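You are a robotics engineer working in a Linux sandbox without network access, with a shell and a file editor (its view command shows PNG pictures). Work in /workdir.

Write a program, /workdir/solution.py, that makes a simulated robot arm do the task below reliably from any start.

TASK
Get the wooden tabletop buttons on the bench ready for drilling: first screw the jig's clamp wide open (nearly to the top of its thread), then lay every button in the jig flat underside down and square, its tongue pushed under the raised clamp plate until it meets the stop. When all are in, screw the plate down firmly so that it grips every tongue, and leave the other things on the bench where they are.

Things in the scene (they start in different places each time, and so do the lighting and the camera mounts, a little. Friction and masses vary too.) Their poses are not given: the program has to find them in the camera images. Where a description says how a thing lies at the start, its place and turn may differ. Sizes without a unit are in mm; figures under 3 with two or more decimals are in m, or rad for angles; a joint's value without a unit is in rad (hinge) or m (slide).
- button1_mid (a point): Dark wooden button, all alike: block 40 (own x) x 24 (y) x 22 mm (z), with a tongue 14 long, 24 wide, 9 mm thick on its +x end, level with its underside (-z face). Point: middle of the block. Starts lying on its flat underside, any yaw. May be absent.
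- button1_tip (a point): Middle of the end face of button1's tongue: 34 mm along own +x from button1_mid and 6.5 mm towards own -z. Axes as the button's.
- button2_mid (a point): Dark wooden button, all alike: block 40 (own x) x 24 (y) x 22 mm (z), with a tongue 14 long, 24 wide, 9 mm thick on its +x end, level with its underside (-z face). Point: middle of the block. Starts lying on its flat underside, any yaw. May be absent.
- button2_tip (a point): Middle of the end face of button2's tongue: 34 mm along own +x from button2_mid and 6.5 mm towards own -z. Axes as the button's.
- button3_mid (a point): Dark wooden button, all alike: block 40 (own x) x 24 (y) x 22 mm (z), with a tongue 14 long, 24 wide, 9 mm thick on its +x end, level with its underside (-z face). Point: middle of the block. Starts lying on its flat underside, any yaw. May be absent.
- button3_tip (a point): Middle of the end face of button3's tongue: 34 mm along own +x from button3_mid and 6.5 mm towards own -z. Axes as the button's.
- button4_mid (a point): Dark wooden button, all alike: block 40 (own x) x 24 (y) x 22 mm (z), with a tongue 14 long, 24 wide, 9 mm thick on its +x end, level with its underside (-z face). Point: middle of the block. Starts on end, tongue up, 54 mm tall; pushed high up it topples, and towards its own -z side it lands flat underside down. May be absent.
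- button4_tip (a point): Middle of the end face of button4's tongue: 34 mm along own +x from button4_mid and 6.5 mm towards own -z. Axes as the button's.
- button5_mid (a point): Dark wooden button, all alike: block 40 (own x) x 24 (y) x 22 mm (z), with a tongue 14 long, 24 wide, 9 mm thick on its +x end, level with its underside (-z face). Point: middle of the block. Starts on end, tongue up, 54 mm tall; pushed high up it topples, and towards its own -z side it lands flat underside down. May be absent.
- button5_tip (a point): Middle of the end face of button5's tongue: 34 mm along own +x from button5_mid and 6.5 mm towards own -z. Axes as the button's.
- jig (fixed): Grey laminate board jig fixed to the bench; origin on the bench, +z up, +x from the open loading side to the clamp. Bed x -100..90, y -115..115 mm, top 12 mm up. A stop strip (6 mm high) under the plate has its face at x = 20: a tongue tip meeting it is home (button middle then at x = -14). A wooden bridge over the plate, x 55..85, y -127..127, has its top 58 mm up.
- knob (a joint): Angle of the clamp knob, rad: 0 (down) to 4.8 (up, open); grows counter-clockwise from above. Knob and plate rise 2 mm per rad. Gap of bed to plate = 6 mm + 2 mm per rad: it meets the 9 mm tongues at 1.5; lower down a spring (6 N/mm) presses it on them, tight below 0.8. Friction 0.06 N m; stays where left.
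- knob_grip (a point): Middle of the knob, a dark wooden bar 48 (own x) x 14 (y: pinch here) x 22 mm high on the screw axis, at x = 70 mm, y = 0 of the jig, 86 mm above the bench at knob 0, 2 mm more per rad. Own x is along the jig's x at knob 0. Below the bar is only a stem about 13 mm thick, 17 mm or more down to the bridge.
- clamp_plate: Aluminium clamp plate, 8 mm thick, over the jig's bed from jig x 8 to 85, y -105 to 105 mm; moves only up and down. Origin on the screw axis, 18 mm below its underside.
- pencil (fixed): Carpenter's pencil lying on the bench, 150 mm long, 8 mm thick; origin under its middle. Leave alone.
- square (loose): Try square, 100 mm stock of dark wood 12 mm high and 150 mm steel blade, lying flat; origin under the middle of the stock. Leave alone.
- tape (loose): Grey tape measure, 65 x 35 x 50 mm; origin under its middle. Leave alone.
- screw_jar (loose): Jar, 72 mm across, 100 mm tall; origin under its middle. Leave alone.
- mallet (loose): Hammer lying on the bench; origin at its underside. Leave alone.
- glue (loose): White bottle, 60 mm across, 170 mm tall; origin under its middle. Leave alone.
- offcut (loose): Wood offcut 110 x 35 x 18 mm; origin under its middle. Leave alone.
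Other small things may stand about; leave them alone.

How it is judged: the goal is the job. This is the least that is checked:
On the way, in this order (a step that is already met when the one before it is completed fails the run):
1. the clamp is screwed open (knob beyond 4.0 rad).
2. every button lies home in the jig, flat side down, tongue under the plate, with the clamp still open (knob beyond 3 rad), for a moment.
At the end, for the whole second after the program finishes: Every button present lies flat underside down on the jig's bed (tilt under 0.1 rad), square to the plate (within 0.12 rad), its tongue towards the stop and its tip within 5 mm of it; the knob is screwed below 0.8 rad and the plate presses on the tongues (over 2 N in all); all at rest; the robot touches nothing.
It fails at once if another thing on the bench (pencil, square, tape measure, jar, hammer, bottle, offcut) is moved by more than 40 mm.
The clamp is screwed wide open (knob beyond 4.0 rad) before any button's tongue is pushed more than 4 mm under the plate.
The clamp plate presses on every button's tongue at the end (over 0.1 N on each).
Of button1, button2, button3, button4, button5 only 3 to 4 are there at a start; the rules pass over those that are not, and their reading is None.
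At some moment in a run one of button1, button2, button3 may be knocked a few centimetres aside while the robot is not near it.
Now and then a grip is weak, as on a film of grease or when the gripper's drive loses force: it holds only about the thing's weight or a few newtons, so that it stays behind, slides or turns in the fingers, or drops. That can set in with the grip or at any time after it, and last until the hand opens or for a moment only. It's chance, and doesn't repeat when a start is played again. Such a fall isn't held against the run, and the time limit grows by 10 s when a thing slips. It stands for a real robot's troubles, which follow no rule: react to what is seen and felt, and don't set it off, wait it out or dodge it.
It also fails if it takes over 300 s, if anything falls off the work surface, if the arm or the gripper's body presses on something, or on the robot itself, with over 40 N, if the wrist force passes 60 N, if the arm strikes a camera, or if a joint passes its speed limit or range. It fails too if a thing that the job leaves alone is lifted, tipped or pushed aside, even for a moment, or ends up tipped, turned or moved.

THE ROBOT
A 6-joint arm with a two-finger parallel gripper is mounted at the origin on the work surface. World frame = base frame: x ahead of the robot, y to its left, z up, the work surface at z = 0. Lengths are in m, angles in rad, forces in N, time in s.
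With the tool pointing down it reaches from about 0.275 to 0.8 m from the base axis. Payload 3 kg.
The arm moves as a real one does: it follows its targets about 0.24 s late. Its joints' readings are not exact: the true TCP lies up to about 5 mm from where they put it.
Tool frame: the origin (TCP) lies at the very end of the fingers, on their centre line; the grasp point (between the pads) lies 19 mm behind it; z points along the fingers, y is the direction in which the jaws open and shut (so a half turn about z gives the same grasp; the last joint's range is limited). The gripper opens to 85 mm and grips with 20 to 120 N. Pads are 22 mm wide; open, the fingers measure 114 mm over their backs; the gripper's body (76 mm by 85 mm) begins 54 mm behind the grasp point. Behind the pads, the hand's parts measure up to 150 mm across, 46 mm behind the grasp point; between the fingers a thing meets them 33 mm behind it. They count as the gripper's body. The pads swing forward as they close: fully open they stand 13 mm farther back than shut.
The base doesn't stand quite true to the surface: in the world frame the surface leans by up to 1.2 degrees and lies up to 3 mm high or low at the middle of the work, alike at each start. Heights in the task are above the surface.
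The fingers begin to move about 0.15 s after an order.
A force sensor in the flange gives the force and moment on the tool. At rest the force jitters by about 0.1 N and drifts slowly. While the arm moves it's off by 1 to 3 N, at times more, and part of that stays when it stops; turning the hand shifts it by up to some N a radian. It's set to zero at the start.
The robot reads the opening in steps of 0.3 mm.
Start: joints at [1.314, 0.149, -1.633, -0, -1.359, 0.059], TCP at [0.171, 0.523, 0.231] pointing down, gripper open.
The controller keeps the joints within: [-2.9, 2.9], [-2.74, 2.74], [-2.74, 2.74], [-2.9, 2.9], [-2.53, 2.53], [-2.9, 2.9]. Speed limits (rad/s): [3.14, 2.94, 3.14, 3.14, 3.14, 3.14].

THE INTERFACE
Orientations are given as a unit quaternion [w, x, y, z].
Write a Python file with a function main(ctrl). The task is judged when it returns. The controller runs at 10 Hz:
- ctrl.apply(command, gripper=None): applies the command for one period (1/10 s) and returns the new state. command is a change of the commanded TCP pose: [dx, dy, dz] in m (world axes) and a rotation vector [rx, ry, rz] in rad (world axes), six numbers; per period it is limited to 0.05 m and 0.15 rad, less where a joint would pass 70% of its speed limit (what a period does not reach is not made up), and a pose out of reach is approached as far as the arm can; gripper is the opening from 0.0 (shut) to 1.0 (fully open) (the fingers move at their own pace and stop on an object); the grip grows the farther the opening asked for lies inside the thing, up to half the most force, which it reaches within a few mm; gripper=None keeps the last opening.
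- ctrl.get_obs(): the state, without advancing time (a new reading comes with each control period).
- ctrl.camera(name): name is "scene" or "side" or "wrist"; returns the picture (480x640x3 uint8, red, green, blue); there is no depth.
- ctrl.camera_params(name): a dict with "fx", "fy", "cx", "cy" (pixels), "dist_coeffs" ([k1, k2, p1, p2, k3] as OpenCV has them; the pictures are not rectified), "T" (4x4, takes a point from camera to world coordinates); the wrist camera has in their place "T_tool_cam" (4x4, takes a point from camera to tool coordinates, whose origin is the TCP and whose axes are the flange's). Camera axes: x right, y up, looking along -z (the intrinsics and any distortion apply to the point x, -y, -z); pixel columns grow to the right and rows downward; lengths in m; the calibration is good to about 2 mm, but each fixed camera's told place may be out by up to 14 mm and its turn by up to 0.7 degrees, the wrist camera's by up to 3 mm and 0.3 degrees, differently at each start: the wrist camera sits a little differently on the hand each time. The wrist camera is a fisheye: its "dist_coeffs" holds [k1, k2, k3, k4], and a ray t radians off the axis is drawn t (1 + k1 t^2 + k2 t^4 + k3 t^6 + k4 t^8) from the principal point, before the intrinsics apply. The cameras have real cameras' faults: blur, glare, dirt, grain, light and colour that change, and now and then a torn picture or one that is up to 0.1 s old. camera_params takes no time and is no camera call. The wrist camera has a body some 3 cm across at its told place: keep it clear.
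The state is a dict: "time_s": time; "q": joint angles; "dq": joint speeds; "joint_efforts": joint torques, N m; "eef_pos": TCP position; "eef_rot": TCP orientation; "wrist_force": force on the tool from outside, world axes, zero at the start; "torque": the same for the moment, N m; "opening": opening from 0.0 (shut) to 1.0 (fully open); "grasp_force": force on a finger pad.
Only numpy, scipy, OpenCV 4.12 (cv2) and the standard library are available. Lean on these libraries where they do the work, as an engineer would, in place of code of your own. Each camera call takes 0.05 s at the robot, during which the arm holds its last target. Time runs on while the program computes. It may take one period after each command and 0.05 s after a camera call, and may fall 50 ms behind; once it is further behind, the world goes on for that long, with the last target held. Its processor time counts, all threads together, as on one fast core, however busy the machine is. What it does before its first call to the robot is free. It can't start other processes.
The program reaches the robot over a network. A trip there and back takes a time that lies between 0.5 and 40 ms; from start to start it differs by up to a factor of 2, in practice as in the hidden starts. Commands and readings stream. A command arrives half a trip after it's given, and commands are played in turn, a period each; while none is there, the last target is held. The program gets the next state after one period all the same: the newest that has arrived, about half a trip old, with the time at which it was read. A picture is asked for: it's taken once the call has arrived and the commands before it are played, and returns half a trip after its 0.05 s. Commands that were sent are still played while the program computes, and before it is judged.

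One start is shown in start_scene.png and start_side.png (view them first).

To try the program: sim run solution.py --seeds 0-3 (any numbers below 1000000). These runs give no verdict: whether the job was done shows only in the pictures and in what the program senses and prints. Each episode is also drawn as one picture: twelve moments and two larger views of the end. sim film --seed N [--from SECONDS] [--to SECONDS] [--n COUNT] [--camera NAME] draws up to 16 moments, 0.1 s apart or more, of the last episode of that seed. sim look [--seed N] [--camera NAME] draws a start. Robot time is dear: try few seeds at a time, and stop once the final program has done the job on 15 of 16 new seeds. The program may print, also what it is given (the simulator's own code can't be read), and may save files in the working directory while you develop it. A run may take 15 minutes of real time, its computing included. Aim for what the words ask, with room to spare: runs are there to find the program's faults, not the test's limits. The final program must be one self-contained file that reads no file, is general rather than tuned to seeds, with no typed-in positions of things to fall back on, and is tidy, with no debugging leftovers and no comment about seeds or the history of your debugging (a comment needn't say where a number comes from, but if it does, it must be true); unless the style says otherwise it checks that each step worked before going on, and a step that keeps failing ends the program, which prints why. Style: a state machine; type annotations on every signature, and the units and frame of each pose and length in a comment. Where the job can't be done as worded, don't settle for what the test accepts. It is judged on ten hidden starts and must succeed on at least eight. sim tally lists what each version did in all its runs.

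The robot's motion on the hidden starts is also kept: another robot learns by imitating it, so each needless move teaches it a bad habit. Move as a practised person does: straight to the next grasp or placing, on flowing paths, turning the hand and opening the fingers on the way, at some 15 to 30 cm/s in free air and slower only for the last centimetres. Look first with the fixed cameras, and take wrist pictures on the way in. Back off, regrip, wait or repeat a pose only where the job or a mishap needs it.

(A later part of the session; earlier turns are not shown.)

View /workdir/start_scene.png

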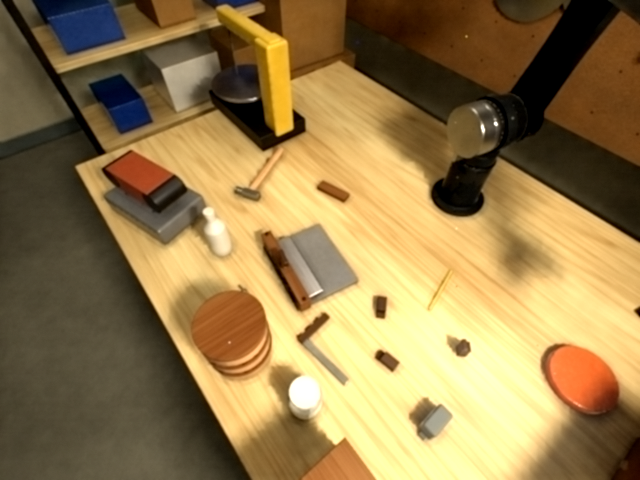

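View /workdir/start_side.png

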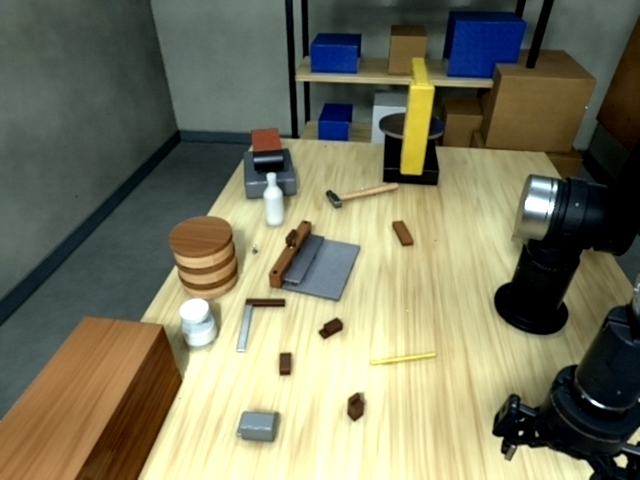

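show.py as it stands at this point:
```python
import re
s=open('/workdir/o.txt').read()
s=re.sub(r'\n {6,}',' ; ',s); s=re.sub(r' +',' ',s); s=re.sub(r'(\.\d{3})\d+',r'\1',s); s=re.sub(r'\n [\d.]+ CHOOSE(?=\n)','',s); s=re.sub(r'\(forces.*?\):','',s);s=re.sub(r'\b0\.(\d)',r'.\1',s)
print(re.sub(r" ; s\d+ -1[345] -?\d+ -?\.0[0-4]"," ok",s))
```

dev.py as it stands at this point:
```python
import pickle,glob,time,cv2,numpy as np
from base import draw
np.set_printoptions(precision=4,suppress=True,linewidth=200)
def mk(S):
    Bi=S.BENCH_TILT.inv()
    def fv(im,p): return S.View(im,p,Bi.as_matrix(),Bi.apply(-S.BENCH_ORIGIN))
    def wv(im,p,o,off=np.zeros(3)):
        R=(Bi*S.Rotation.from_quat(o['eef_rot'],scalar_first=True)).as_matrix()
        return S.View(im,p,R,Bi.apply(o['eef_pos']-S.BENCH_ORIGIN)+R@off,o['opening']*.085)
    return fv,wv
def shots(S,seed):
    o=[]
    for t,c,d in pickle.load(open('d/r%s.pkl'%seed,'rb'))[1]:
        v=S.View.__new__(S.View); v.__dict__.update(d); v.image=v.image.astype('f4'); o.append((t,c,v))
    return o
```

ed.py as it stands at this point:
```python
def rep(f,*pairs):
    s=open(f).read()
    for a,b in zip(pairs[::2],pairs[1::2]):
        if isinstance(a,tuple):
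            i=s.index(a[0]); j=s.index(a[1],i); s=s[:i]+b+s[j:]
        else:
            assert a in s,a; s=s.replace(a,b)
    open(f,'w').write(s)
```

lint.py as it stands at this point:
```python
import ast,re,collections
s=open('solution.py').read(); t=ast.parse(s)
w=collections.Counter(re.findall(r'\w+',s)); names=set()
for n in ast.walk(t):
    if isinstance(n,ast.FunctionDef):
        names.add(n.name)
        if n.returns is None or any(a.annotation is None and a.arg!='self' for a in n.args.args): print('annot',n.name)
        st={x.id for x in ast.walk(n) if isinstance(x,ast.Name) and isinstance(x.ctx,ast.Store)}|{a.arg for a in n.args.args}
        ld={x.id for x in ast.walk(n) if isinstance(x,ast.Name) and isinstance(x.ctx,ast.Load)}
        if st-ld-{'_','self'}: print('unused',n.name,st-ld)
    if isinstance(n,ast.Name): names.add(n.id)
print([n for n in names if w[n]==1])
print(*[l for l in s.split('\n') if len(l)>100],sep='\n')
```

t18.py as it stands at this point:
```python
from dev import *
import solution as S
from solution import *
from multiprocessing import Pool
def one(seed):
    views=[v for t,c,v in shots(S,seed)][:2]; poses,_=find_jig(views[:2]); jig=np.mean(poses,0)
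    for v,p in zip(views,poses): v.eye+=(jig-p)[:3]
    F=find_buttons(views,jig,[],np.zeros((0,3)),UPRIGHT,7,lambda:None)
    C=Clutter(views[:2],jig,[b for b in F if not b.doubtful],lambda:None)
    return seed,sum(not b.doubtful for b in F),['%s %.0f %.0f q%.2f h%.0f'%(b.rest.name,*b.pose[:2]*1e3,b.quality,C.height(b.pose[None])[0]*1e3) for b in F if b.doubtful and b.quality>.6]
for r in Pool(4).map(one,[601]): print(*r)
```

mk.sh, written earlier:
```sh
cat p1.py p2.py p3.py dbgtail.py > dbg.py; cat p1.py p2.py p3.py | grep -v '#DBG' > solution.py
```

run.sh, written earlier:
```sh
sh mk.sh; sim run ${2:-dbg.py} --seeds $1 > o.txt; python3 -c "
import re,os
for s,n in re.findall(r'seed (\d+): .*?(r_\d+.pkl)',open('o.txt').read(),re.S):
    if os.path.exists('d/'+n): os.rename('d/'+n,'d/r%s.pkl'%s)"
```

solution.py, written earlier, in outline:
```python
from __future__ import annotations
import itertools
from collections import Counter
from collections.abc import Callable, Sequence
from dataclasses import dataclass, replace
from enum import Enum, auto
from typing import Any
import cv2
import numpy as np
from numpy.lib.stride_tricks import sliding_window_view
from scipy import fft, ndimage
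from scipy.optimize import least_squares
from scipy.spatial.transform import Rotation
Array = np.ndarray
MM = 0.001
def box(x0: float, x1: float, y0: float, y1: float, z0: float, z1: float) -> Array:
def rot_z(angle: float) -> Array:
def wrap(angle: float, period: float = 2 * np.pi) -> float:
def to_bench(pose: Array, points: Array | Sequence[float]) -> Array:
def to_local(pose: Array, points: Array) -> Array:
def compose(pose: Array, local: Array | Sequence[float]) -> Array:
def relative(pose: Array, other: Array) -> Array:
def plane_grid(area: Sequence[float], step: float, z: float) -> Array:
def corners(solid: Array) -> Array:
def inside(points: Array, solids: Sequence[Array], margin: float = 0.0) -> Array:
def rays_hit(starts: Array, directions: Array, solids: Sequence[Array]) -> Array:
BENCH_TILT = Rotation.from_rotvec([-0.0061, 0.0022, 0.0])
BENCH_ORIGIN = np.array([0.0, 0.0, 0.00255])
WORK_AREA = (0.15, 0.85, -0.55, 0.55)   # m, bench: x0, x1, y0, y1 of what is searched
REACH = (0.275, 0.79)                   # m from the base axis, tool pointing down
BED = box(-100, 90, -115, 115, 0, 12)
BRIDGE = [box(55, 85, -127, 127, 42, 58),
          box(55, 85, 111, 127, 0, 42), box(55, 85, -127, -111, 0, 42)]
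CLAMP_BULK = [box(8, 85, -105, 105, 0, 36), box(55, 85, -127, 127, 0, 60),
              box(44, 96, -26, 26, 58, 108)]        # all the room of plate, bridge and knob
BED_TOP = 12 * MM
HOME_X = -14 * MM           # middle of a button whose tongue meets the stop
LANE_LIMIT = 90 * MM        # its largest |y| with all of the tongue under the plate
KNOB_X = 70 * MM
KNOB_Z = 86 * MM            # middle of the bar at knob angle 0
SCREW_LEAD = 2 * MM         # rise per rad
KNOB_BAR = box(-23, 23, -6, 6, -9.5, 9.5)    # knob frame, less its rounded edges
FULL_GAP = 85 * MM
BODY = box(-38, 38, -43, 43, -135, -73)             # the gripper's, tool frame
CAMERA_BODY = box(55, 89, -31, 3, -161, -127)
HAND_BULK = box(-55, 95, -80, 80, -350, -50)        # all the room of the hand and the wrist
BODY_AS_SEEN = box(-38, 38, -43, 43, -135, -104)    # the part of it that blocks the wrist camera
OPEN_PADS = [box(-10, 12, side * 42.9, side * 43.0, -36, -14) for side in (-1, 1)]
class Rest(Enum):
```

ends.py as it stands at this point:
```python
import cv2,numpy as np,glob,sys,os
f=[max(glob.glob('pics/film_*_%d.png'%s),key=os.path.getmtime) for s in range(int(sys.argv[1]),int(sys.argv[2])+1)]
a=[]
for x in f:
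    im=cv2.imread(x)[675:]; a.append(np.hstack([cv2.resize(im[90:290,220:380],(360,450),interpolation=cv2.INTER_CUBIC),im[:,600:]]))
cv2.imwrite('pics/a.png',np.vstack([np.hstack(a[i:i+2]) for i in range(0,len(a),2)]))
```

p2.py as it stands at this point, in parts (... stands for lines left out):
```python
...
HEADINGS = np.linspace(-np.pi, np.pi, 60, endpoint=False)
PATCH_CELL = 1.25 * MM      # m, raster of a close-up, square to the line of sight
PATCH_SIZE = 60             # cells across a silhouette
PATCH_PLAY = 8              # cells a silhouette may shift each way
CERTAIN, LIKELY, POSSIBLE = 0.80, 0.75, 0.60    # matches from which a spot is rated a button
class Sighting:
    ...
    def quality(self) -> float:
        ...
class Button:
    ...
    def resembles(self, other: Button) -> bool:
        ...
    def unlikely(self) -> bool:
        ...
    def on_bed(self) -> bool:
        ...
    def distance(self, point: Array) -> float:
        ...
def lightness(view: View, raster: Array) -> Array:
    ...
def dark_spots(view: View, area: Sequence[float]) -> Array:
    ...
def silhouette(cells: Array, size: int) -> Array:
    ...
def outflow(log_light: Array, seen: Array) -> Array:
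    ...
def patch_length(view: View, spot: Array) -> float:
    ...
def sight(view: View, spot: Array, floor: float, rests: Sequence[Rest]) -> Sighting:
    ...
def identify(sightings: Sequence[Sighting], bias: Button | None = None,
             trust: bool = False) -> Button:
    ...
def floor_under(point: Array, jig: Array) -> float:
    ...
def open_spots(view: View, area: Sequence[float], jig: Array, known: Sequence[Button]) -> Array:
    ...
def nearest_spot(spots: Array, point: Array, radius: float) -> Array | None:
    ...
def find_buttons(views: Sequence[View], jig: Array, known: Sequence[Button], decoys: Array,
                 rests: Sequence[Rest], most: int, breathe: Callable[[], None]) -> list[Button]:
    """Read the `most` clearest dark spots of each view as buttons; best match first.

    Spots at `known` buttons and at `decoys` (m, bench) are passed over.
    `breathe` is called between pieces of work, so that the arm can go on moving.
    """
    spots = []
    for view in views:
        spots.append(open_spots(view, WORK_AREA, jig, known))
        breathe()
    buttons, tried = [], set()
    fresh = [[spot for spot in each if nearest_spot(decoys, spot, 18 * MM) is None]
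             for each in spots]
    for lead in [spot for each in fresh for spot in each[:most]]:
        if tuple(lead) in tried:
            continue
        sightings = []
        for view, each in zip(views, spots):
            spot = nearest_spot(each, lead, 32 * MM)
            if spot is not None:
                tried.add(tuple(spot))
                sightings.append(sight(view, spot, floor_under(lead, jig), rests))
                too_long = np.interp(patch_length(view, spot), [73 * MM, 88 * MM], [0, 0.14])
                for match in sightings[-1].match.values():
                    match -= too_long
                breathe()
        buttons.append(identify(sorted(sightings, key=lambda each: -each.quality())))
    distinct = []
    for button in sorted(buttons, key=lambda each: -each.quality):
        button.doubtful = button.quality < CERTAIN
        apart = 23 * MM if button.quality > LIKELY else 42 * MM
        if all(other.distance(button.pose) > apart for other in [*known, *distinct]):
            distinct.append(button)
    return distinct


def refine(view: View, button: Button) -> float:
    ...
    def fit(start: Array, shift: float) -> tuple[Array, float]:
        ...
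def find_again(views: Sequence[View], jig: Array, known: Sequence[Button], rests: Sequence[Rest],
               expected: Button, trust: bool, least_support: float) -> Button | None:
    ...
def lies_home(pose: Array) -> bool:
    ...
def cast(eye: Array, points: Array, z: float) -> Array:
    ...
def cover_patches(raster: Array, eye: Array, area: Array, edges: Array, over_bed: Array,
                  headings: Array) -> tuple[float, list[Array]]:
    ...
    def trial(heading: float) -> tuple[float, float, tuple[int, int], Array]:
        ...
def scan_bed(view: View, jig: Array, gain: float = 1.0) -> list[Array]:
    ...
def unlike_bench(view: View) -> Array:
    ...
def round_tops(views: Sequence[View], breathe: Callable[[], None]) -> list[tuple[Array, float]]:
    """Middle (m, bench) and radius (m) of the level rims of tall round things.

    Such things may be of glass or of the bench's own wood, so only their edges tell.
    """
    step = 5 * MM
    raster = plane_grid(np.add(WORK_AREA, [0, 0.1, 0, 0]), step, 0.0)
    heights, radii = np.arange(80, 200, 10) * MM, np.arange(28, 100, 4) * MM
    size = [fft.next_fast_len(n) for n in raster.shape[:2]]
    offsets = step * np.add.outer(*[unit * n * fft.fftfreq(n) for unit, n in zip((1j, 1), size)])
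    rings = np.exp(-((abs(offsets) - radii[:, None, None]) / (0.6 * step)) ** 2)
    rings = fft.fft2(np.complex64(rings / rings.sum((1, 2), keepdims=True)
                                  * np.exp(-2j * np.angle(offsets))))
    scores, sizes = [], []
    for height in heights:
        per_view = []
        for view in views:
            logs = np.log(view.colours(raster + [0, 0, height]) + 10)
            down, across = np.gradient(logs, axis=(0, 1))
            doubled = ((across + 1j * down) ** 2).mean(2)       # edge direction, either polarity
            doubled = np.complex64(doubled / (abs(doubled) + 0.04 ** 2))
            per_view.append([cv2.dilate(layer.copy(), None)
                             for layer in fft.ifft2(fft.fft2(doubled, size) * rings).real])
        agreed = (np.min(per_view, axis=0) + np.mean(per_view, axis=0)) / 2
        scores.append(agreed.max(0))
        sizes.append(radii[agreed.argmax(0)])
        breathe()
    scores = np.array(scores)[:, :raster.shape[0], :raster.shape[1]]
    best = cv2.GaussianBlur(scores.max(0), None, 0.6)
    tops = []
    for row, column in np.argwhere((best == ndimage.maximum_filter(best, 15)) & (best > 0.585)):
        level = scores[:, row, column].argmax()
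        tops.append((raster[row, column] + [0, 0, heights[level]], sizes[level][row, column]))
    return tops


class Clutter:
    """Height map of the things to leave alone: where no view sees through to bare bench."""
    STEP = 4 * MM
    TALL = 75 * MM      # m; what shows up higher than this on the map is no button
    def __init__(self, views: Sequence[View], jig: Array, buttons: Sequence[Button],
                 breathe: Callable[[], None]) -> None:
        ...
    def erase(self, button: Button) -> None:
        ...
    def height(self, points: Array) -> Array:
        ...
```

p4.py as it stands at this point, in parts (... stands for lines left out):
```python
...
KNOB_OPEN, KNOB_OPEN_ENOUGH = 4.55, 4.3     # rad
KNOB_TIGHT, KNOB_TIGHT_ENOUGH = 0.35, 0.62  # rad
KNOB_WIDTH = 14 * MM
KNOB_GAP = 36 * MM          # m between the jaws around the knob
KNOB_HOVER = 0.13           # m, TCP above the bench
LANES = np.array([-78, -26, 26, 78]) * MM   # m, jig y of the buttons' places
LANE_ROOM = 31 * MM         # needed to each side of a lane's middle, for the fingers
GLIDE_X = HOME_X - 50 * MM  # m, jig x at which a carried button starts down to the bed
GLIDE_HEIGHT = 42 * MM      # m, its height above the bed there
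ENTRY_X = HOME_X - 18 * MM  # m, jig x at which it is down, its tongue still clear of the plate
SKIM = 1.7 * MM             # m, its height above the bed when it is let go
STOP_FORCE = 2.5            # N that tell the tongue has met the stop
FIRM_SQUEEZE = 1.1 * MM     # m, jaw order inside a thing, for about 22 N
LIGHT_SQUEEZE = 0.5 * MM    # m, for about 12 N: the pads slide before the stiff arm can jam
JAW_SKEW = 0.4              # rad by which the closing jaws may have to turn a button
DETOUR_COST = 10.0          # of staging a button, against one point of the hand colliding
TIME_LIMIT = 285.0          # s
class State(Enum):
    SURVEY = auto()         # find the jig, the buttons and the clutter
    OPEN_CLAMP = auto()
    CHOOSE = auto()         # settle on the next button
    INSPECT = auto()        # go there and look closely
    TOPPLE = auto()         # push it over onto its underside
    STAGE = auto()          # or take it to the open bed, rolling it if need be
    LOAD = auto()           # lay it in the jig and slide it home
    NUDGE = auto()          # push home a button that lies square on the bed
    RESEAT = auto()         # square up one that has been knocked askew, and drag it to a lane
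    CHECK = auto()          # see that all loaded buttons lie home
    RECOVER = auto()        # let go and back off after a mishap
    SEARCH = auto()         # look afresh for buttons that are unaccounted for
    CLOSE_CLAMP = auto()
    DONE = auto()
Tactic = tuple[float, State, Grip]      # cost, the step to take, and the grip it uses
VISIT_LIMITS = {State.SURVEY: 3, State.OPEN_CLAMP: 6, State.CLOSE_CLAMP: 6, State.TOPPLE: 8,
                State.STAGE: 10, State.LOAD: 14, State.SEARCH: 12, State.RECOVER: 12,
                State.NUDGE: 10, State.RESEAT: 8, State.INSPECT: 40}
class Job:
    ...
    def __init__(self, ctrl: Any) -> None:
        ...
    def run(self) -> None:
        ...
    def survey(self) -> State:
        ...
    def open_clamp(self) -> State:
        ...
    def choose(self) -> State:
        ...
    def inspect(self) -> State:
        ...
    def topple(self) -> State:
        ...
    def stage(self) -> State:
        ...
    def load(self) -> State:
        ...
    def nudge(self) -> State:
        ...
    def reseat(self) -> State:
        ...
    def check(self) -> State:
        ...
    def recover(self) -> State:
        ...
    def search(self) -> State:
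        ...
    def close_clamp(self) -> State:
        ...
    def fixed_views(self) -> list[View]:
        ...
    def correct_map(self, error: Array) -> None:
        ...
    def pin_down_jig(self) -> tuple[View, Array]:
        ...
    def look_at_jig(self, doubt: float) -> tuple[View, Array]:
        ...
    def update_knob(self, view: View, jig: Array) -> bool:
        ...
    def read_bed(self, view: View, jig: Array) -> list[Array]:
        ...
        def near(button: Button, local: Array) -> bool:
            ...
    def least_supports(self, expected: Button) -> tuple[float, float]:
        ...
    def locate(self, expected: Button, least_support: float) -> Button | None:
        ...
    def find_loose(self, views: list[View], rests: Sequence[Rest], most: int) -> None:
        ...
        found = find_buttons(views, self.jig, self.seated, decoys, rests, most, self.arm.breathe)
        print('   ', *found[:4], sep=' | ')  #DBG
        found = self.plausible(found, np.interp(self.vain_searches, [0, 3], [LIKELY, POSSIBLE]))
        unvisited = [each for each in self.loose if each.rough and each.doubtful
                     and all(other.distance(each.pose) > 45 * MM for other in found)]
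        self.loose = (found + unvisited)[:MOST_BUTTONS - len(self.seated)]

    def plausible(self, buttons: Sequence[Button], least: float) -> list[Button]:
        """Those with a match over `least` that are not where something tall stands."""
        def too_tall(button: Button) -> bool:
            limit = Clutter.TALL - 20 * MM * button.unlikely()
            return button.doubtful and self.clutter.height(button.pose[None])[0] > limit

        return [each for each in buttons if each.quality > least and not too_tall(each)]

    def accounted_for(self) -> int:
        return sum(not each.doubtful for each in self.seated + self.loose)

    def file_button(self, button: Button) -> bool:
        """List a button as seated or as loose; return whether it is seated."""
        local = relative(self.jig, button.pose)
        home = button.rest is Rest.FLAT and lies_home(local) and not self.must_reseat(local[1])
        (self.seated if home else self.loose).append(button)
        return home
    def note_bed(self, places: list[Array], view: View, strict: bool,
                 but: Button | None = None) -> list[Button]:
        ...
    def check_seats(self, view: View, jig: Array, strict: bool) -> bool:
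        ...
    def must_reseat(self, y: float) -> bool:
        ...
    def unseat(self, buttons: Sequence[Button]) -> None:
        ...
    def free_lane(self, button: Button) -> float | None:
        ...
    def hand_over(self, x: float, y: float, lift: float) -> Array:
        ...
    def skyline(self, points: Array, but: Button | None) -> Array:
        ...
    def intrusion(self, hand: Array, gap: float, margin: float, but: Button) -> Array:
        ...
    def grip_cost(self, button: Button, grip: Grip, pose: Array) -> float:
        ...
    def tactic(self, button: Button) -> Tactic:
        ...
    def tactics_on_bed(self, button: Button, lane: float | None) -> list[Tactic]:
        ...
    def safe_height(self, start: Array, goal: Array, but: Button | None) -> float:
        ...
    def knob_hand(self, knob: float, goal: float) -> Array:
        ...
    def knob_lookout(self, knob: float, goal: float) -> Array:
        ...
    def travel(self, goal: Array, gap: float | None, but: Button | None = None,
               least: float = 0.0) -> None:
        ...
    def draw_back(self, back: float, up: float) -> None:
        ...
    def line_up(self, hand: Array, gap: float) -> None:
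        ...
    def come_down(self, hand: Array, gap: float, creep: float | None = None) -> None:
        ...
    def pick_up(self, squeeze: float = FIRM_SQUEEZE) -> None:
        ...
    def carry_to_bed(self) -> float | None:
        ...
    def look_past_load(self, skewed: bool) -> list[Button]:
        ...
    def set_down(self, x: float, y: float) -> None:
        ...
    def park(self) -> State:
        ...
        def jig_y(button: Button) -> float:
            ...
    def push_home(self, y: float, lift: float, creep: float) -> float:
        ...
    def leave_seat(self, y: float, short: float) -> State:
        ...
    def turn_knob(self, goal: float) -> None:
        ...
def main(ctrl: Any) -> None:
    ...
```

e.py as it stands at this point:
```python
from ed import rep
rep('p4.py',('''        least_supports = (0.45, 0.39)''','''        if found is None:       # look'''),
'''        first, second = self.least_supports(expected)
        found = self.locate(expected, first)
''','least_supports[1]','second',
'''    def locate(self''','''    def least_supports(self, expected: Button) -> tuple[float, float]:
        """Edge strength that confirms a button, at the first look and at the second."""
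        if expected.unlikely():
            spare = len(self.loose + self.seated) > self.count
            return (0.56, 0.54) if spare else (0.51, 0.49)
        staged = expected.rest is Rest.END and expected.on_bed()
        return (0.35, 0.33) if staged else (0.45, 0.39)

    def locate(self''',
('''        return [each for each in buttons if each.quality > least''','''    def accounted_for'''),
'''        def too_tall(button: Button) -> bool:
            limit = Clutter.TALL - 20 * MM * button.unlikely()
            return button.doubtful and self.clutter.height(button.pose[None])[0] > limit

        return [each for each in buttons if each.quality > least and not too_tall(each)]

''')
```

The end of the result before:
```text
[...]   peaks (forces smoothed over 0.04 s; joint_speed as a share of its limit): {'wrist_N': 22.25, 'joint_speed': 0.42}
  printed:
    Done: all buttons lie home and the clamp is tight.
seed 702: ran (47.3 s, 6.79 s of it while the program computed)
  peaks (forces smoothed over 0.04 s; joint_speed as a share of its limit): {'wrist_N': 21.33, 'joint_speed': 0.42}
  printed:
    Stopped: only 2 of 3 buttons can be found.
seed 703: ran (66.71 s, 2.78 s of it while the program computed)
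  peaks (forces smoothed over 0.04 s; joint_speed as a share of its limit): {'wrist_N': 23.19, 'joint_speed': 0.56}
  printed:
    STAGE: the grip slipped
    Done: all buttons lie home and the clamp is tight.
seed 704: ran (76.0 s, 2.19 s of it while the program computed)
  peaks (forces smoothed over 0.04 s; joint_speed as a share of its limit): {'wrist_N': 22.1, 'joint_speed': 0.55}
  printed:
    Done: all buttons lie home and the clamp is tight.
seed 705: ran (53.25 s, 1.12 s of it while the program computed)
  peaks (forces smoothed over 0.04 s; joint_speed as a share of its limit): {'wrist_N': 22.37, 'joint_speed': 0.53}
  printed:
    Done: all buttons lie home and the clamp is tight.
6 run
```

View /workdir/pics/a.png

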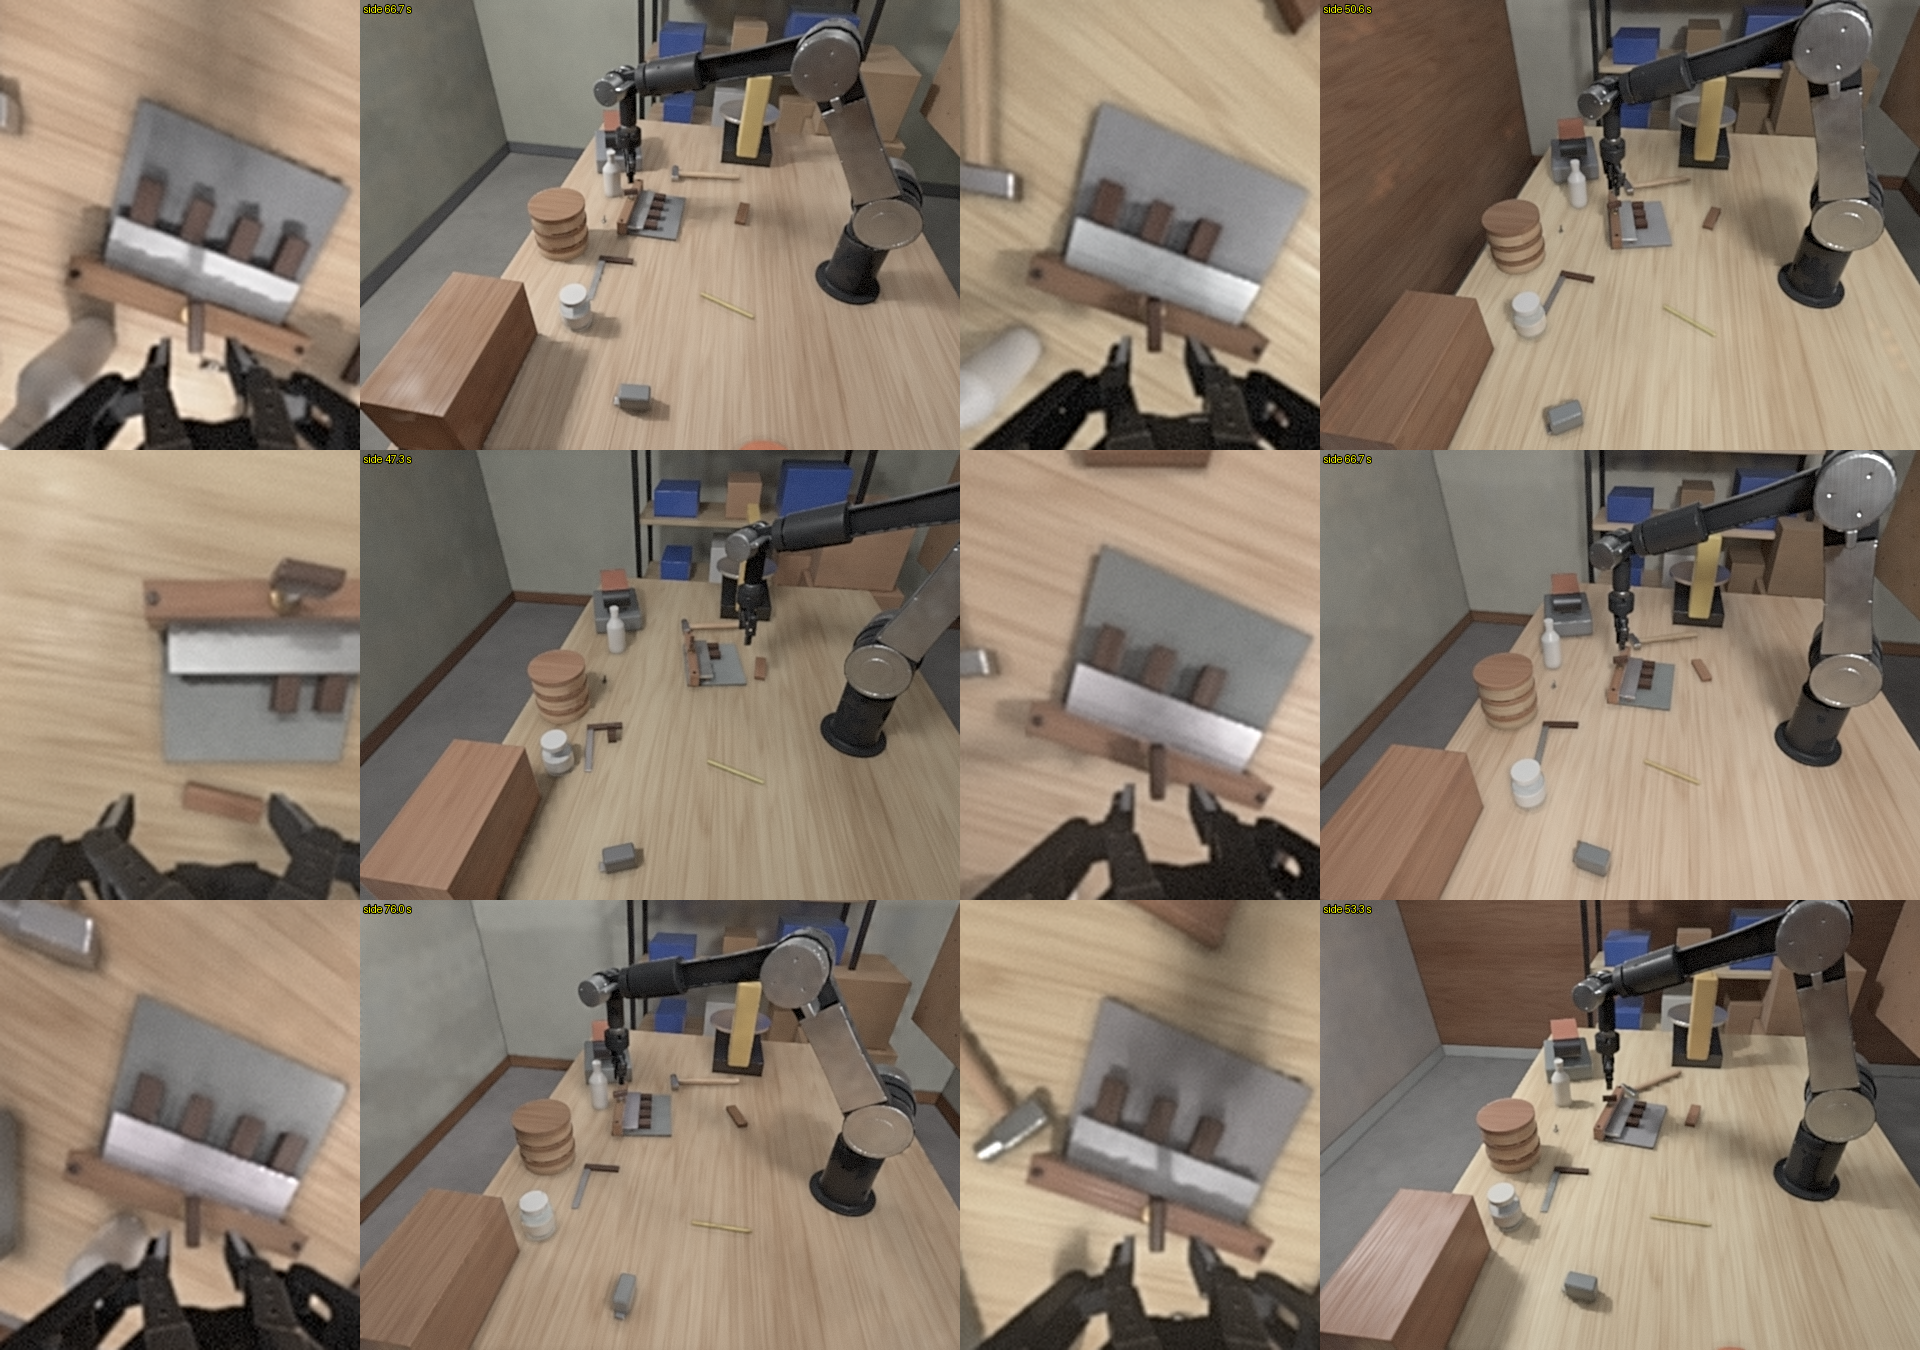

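```bash
cd /workdir && sh run.sh 702; python3 show.py; cat > t26.py <<'E'
from dev import *
import solution as S
from solution import *
o=[];P=np.array([.62,.075,.02])
for t,c,v in shots(S,702):
    if t>40: break
    p=v.project(P[None])[0]; im=cv2.resize(cv2.getRectSubPix(v.image.astype('u1'),(90,90),tuple(p)),(270,270),interpolation=cv2.INTER_CUBIC)
    for s in dark_spots(v,WORK_AREA):
        if np.linalg.norm(s-P)<.07:
            b=identify([sight(v,s,0,UPRIGHT)]); print('%.1f'%t,c,s,b.rest,b.pose,round(b.quality,2),round(patch_length(v,s),3)); cv2.circle(im,tuple(np.int32((v.project(s[None])[0]-p)*3+135)),3,(0,255,0))
    cv2.putText(im,'%.1f %s'%(t,c),(2,14),0,.5,(0,0,255)); o.append(im)
while len(o)%6:o.append(im*0)
cv2.imwrite('pics/a.png',np.vstack([np.hstack(o[i:i+6]) for i in range(0,len(o),6)])[...,::-1])
E
python3 t26.py
```

View /workdir/pics/a.png

```text
seed 702: ran (66.36 s, 9.57 s of it while the program computed)
 peaks  {'wrist_N': 21.87, 'joint_speed': .42}
 printed:
 r_893767.pkl
 .0 SURVEY ; | [ .399 -.277 -0. .168] | .970 | [ .002 -.000 -.000] | FLAT 572 286 -1.57 q0.89 | END 429 175 1.47 q0.87 | END 651 112 -1.26 q0.64 | FLAT 536 422 .42 q0.53 | FLAT 232 -293 -1.47 q0.52 ; jig [ .402 -.277 .000 .154] .69 ; knob 1.57 .97 .74
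 4.4 OPEN_CLAMP ; grip 13.7 11 ; knob 4.55 4.57 .71
 10.5 SEARCH ; | FLAT 574 286 -1.57 q0.88 | END 430 175 1.47 q0.86 | END 656 105 -1.36 q0.74 | FLAT 346 -511 .00 q0.43
 11.7 SEARCH ; | FLAT 599 284 -1.68 q0.90 | END 430 175 1.47 q0.86 | FLAT 600 260 1.36 q0.75 | FLAT 438 224 -1.68 q0.60
 14.7 INSPECT ; support .64/.42 END 430 175 1.47 q0.86 -> END 437 177 1.48 q0.63 ; cost .0
 17.5 TOPPLE
 18.6 INSPECT ; support .68/.42 FLAT 440 208 1.48 q0.63 -> FLAT 441 206 1.47 q0.74 ; cost .0
 19.3 LOAD ; grip 23.4 22 ; short .6
 26.4 CHECK ok
 26.4 INSPECT ; direct .69 surprise FLAT 607 282 4.55 q0.00 ; direct .69 FLAT 600 260 1.36 q0.75 -> FLAT 607 282 4.55 q0.00 ; cost 12.406
 30.6 STAGE ; grip 39.3 18 ok
 40.1 INSPECT ok ; s66 -65 -27 -.00 ; FLAT 343 -313 .15 q0.00 -> FLAT 342 -314 .15 q0.00 ; cost .0
 42.2 NUDGE ; short .2
 47.1 CHECK ok ok
 47.2 INSPECT ; direct .23 surprise None ; direct .23 direct .19 surprise None ; direct .19 FLAT 599 284 -1.68 q0.90 -> None
 52.2 SEARCH ; | RIGHT 243 494 .10 q0.51 | END 320 428 -2.62 q0.43 | FLAT 796 -48 1.47 q0.26 | FLAT 253 72 -1.78 q0.25
 52.7 SEARCH ; | END 532 391 -3.14 q0.40 | FLAT 702 55 3.04 q0.35 | END 208 476 -.73 q0.34 | FLAT 417 -491 -.21 q0.30 ok ok
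 57.6 SEARCH ; | END 652 101 -1.36 q0.73 | FLAT 535 435 .42 q0.53 | FLAT 517 -522 -1.36 q0.52 | FLAT 247 -230 -1.57 q0.50 ok ok
 60.8 SEARCH ; | END 653 103 -1.36 q0.73 | FLAT 243 -231 -1.57 q0.58 | FLAT 237 -292 1.78 q0.56 | FLAT 533 434 .42 q0.53 ok ok
 64.9 SEARCH
 Stopped: only 2 of 3 buttons can be found.
seed 702 drawn, picture: /workdir/pics/film_154_702.png
1 run

0.1 scene [0.648 0.107 0.016] Rest.END [ 0.651   0.1121  0.     -1.2566] 0.79 0.107
0.1 scene [0.657 0.071 0.016] Rest.FLAT [ 0.6587  0.0665 -0.      0.2094] 0.56 0.109
0.2 side [0.657 0.08  0.016] Rest.FLAT [ 0.6534  0.0836 -0.      1.4661] 0.65 0.098
0.2 side [0.651 0.113 0.016] Rest.END [ 0.6552  0.1084  0.     -1.2566] 0.67 0.094
10.5 wrist [0.651 0.047 0.016] Rest.FLAT [0.6632 0.0595 0.     0.2094] 0.41 0.137
10.7 scene [0.651 0.107 0.016] Rest.END [ 0.6528  0.1118  0.     -1.3614] 0.79 0.105
10.7 scene [0.657 0.071 0.016] Rest.FLAT [ 0.6615  0.0662 -0.      0.2094] 0.55 0.108
10.8 side [0.66  0.08  0.016] Rest.FLAT [ 0.6627  0.0863 -0.      1.7802] 0.66 0.097
10.8 side [0.654 0.113 0.016] Rest.FLAT [ 0.6615  0.0983 -0.     -1.2566] 0.67 0.095
10.8 wrist [0.645 0.044 0.016] Rest.FLAT [0.6501 0.0595 0.     1.6755] 0.41 0.141
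11.7 wrist [0.645 0.041 0.016] Rest.FLAT [0.6521 0.0577 0.     1.7802] 0.37 0.138
13.7 scene [0.651 0.107 0.016] Rest.END [ 0.6528  0.1118  0.     -1.3614] 0.79 0.106
13.7 scene [0.657 0.071 0.016] Rest.FLAT [ 0.6615  0.0662 -0.      0.2094] 0.56 0.108
13.7 side [0.66  0.08  0.016] Rest.FLAT [ 0.6627  0.0863 -0.      1.7802] 0.66 0.097
13.7 side [0.654 0.113 0.016] Rest.END [ 0.6571  0.1096  0.     -1.2566] 0.67 0.095
13.8 wrist [0.666 0.122 0.016] Rest.END [ 0.6523  0.0972  0.     -1.5708] 0.75 0.057
13.8 wrist [0.642 0.032 0.016] Rest.FLAT [0.6495 0.0537 0.     1.885 ] 0.4 0.107
14.7 wrist [0.666 0.122 0.016] Rest.END [ 0.6516  0.0984  0.     -1.4661] 0.74 0.098
14.7 wrist [0.642 0.035 0.016] Rest.FLAT [0.6475 0.0549 0.     1.7802] 0.4 0.107
17.5 wrist [0.648 0.113 0.016] Rest.END [0.6548 0.1118 0.     2.9322] 0.54 0.076
17.5 wrist [0.645 0.068 0.016] Rest.FLAT [ 0.6504  0.0674  0.     -0.2094] 0.34 0.081
19.3 wrist [0.651 0.113 0.016] Rest.FLAT [ 0.6718  0.1037  0.     -0.5236] 0.53 0.058
26.4 wrist [0.666 0.125 0.016] Rest.END [ 0.6548  0.1025  0.     -1.5708] 0.77 0.108
26.4 wrist [0.645 0.032 0.016] Rest.FLAT [0.6475 0.0564 0.     0.    ] 0.39 0.098
30.6 scene [0.651 0.107 0.016] Rest.END [ 0.6531  0.1105  0.     -1.3614] 0.79 0.104
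30.6 scene [0.657 0.071 0.016] Rest.FLAT [ 0.6615  0.0662 -0.      0.2094] 0.52 0.107
38.1 wrist [0.636 0.023 0.016] Rest.FLAT [0.6607 0.0497 0.     0.2094] 0.31 0.072
```

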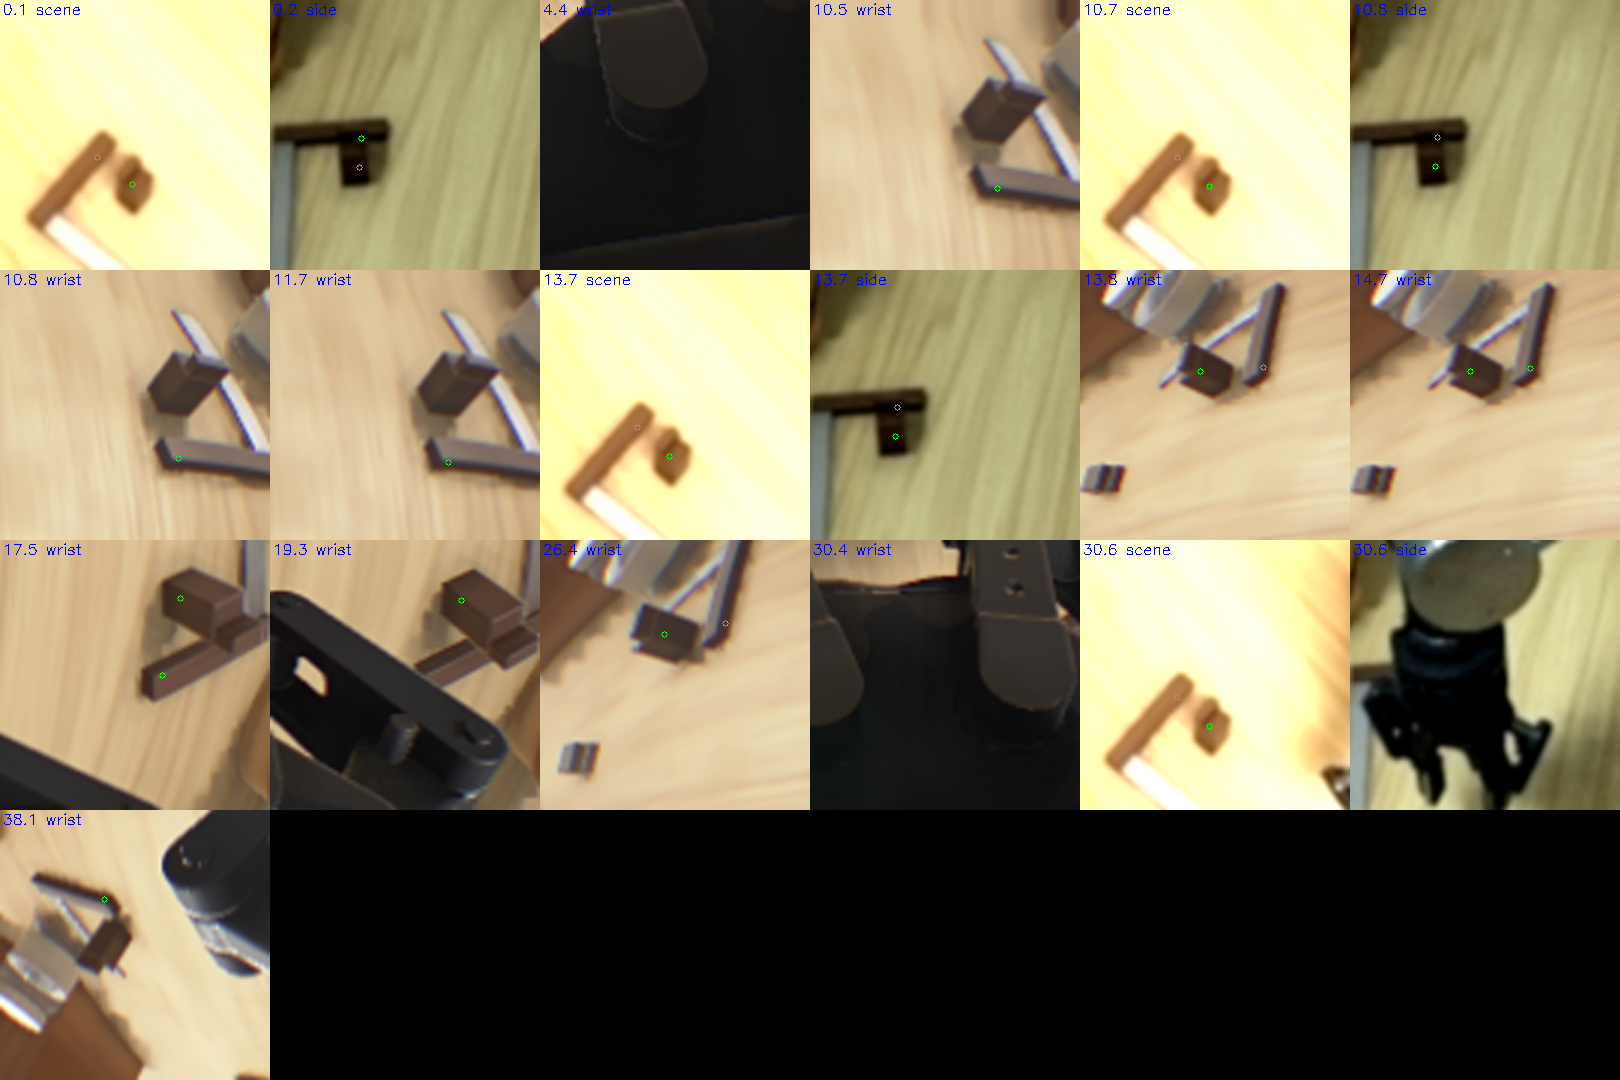

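```bash
cd /workdir && cat > e.py <<'E'
from ed import rep
rep('p2.py','apart = 23 * MM if button.quality > LIKELY else 42 * MM','apart = 42 * MM if button.doubtful else 23 * MM','TALL = 75 * MM ','TALL = 95 * MM ')
rep('p4.py',('''    def plausible''','''    def accounted_for'''),
'''    def plausible(self, buttons: Sequence[Button], least: float) -> list[Button]:
        """Of `buttons` (best first), those with a match over `least` that are not too tall."""
        kept = []
        for button in buttons:
            limit = Clutter.TALL if button.doubtful else np.inf     # m on the clutter map
            if button.unlikely() and len(kept + self.seated) >= self.count:
                limit = BUTTON_CORNERS[button.rest][:, 2].max() + 33 * MM
            if button.quality > least and self.clutter.height(button.pose[None])[0] < limit:
                kept.append(button)
        return kept

''')
E
python3 e.py; sh mk.sh; python3 lint.py; sed -i 's/\[601\]/[702]/' t18.py; python3 t18.py; sh run.sh 702; python3 show.py
```

```text
unused find_buttons {'match'}
['stage', 'choose', 'topple', 'inspect', 'reseat', 'nudge', 'main', 'getattr', 'recover', 'set', 'property', 'close_clamp', 'open_clamp']

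702 2 ['END 651 111 q0.64 h70']
seed 702: ran (62.42 s, 1.62 s of it while the program computed)
 peaks  {'wrist_N': 21.3, 'joint_speed': .42}
 printed:
 r_893767.pkl
 .0 SURVEY ; | [ .399 -.277 -0. .168] | .970 | [ .002 -.000 -.000] | FLAT 572 286 -1.57 q0.89 | END 429 175 1.47 q0.87 | END 651 112 -1.26 q0.64 | FLAT 536 422 .42 q0.53 | FLAT 232 -293 -1.47 q0.52 ; jig [ .402 -.277 .000 .154] .69 ; knob 1.57 .97 .73
 4.5 OPEN_CLAMP ; grip 13.7 11 ; knob 4.55 4.53 .7
 10.6 INSPECT ; support .65/.42 END 431 175 1.47 q0.87 -> END 437 176 1.49 q0.69 ; cost .0
 13.1 TOPPLE
 14.2 INSPECT ; support .67/.42 FLAT 440 207 1.49 q0.69 -> FLAT 440 206 1.47 q0.72 ; cost .0
 15.0 LOAD ; grip 23.4 22 ; short .2
 22.1 CHECK ok
 22.2 INSPECT ; support .71/.52 surprise FLAT 607 282 -1.73 q0.66 ; support .71/.52 FLAT 580 287 -1.57 q0.89 -> FLAT 607 282 -1.73 q0.66 ; cost .0
 26.5 LOAD ; grip 23.4 22 ok ; short .6
 34.9 CHECK ok ok
 34.9 INSPECT ; support .56/.60 support .56/.60 direct .56 END 659 114 -1.26 q0.64 -> END 659 108 -1.33 q0.00 ; cost 10.068
 38.4 STAGE ; grip 23.4 26 ok ok
 45.3 INSPECT ; support .65/.42 END 319 -264 .15 q0.00 -> END 318 -264 .16 q0.71 ; cost .0
 46.1 TOPPLE
 47.2 INSPECT ok ok ; s69 -50 26 .00 ; FLAT 349 -259 .16 q0.71 -> FLAT 349 -259 .16 q0.00 ; cost .0
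 48.0 NUDGE ; short -.2
 52.6 CHECK ok ok ok
 52.7 CHOOSE ; | FLAT 453 -150 -1.05 q0.29 | FLAT 149 -551 1.57 q0.22
 53.7 CLOSE_CLAMP ; grip 13.7 11 ; knob .37 .39 .7 ok ok ok
 Done: all buttons lie home and the clamp is tight.
seed 702 drawn, picture: /workdir/pics/film_155_702.png
1 run
```

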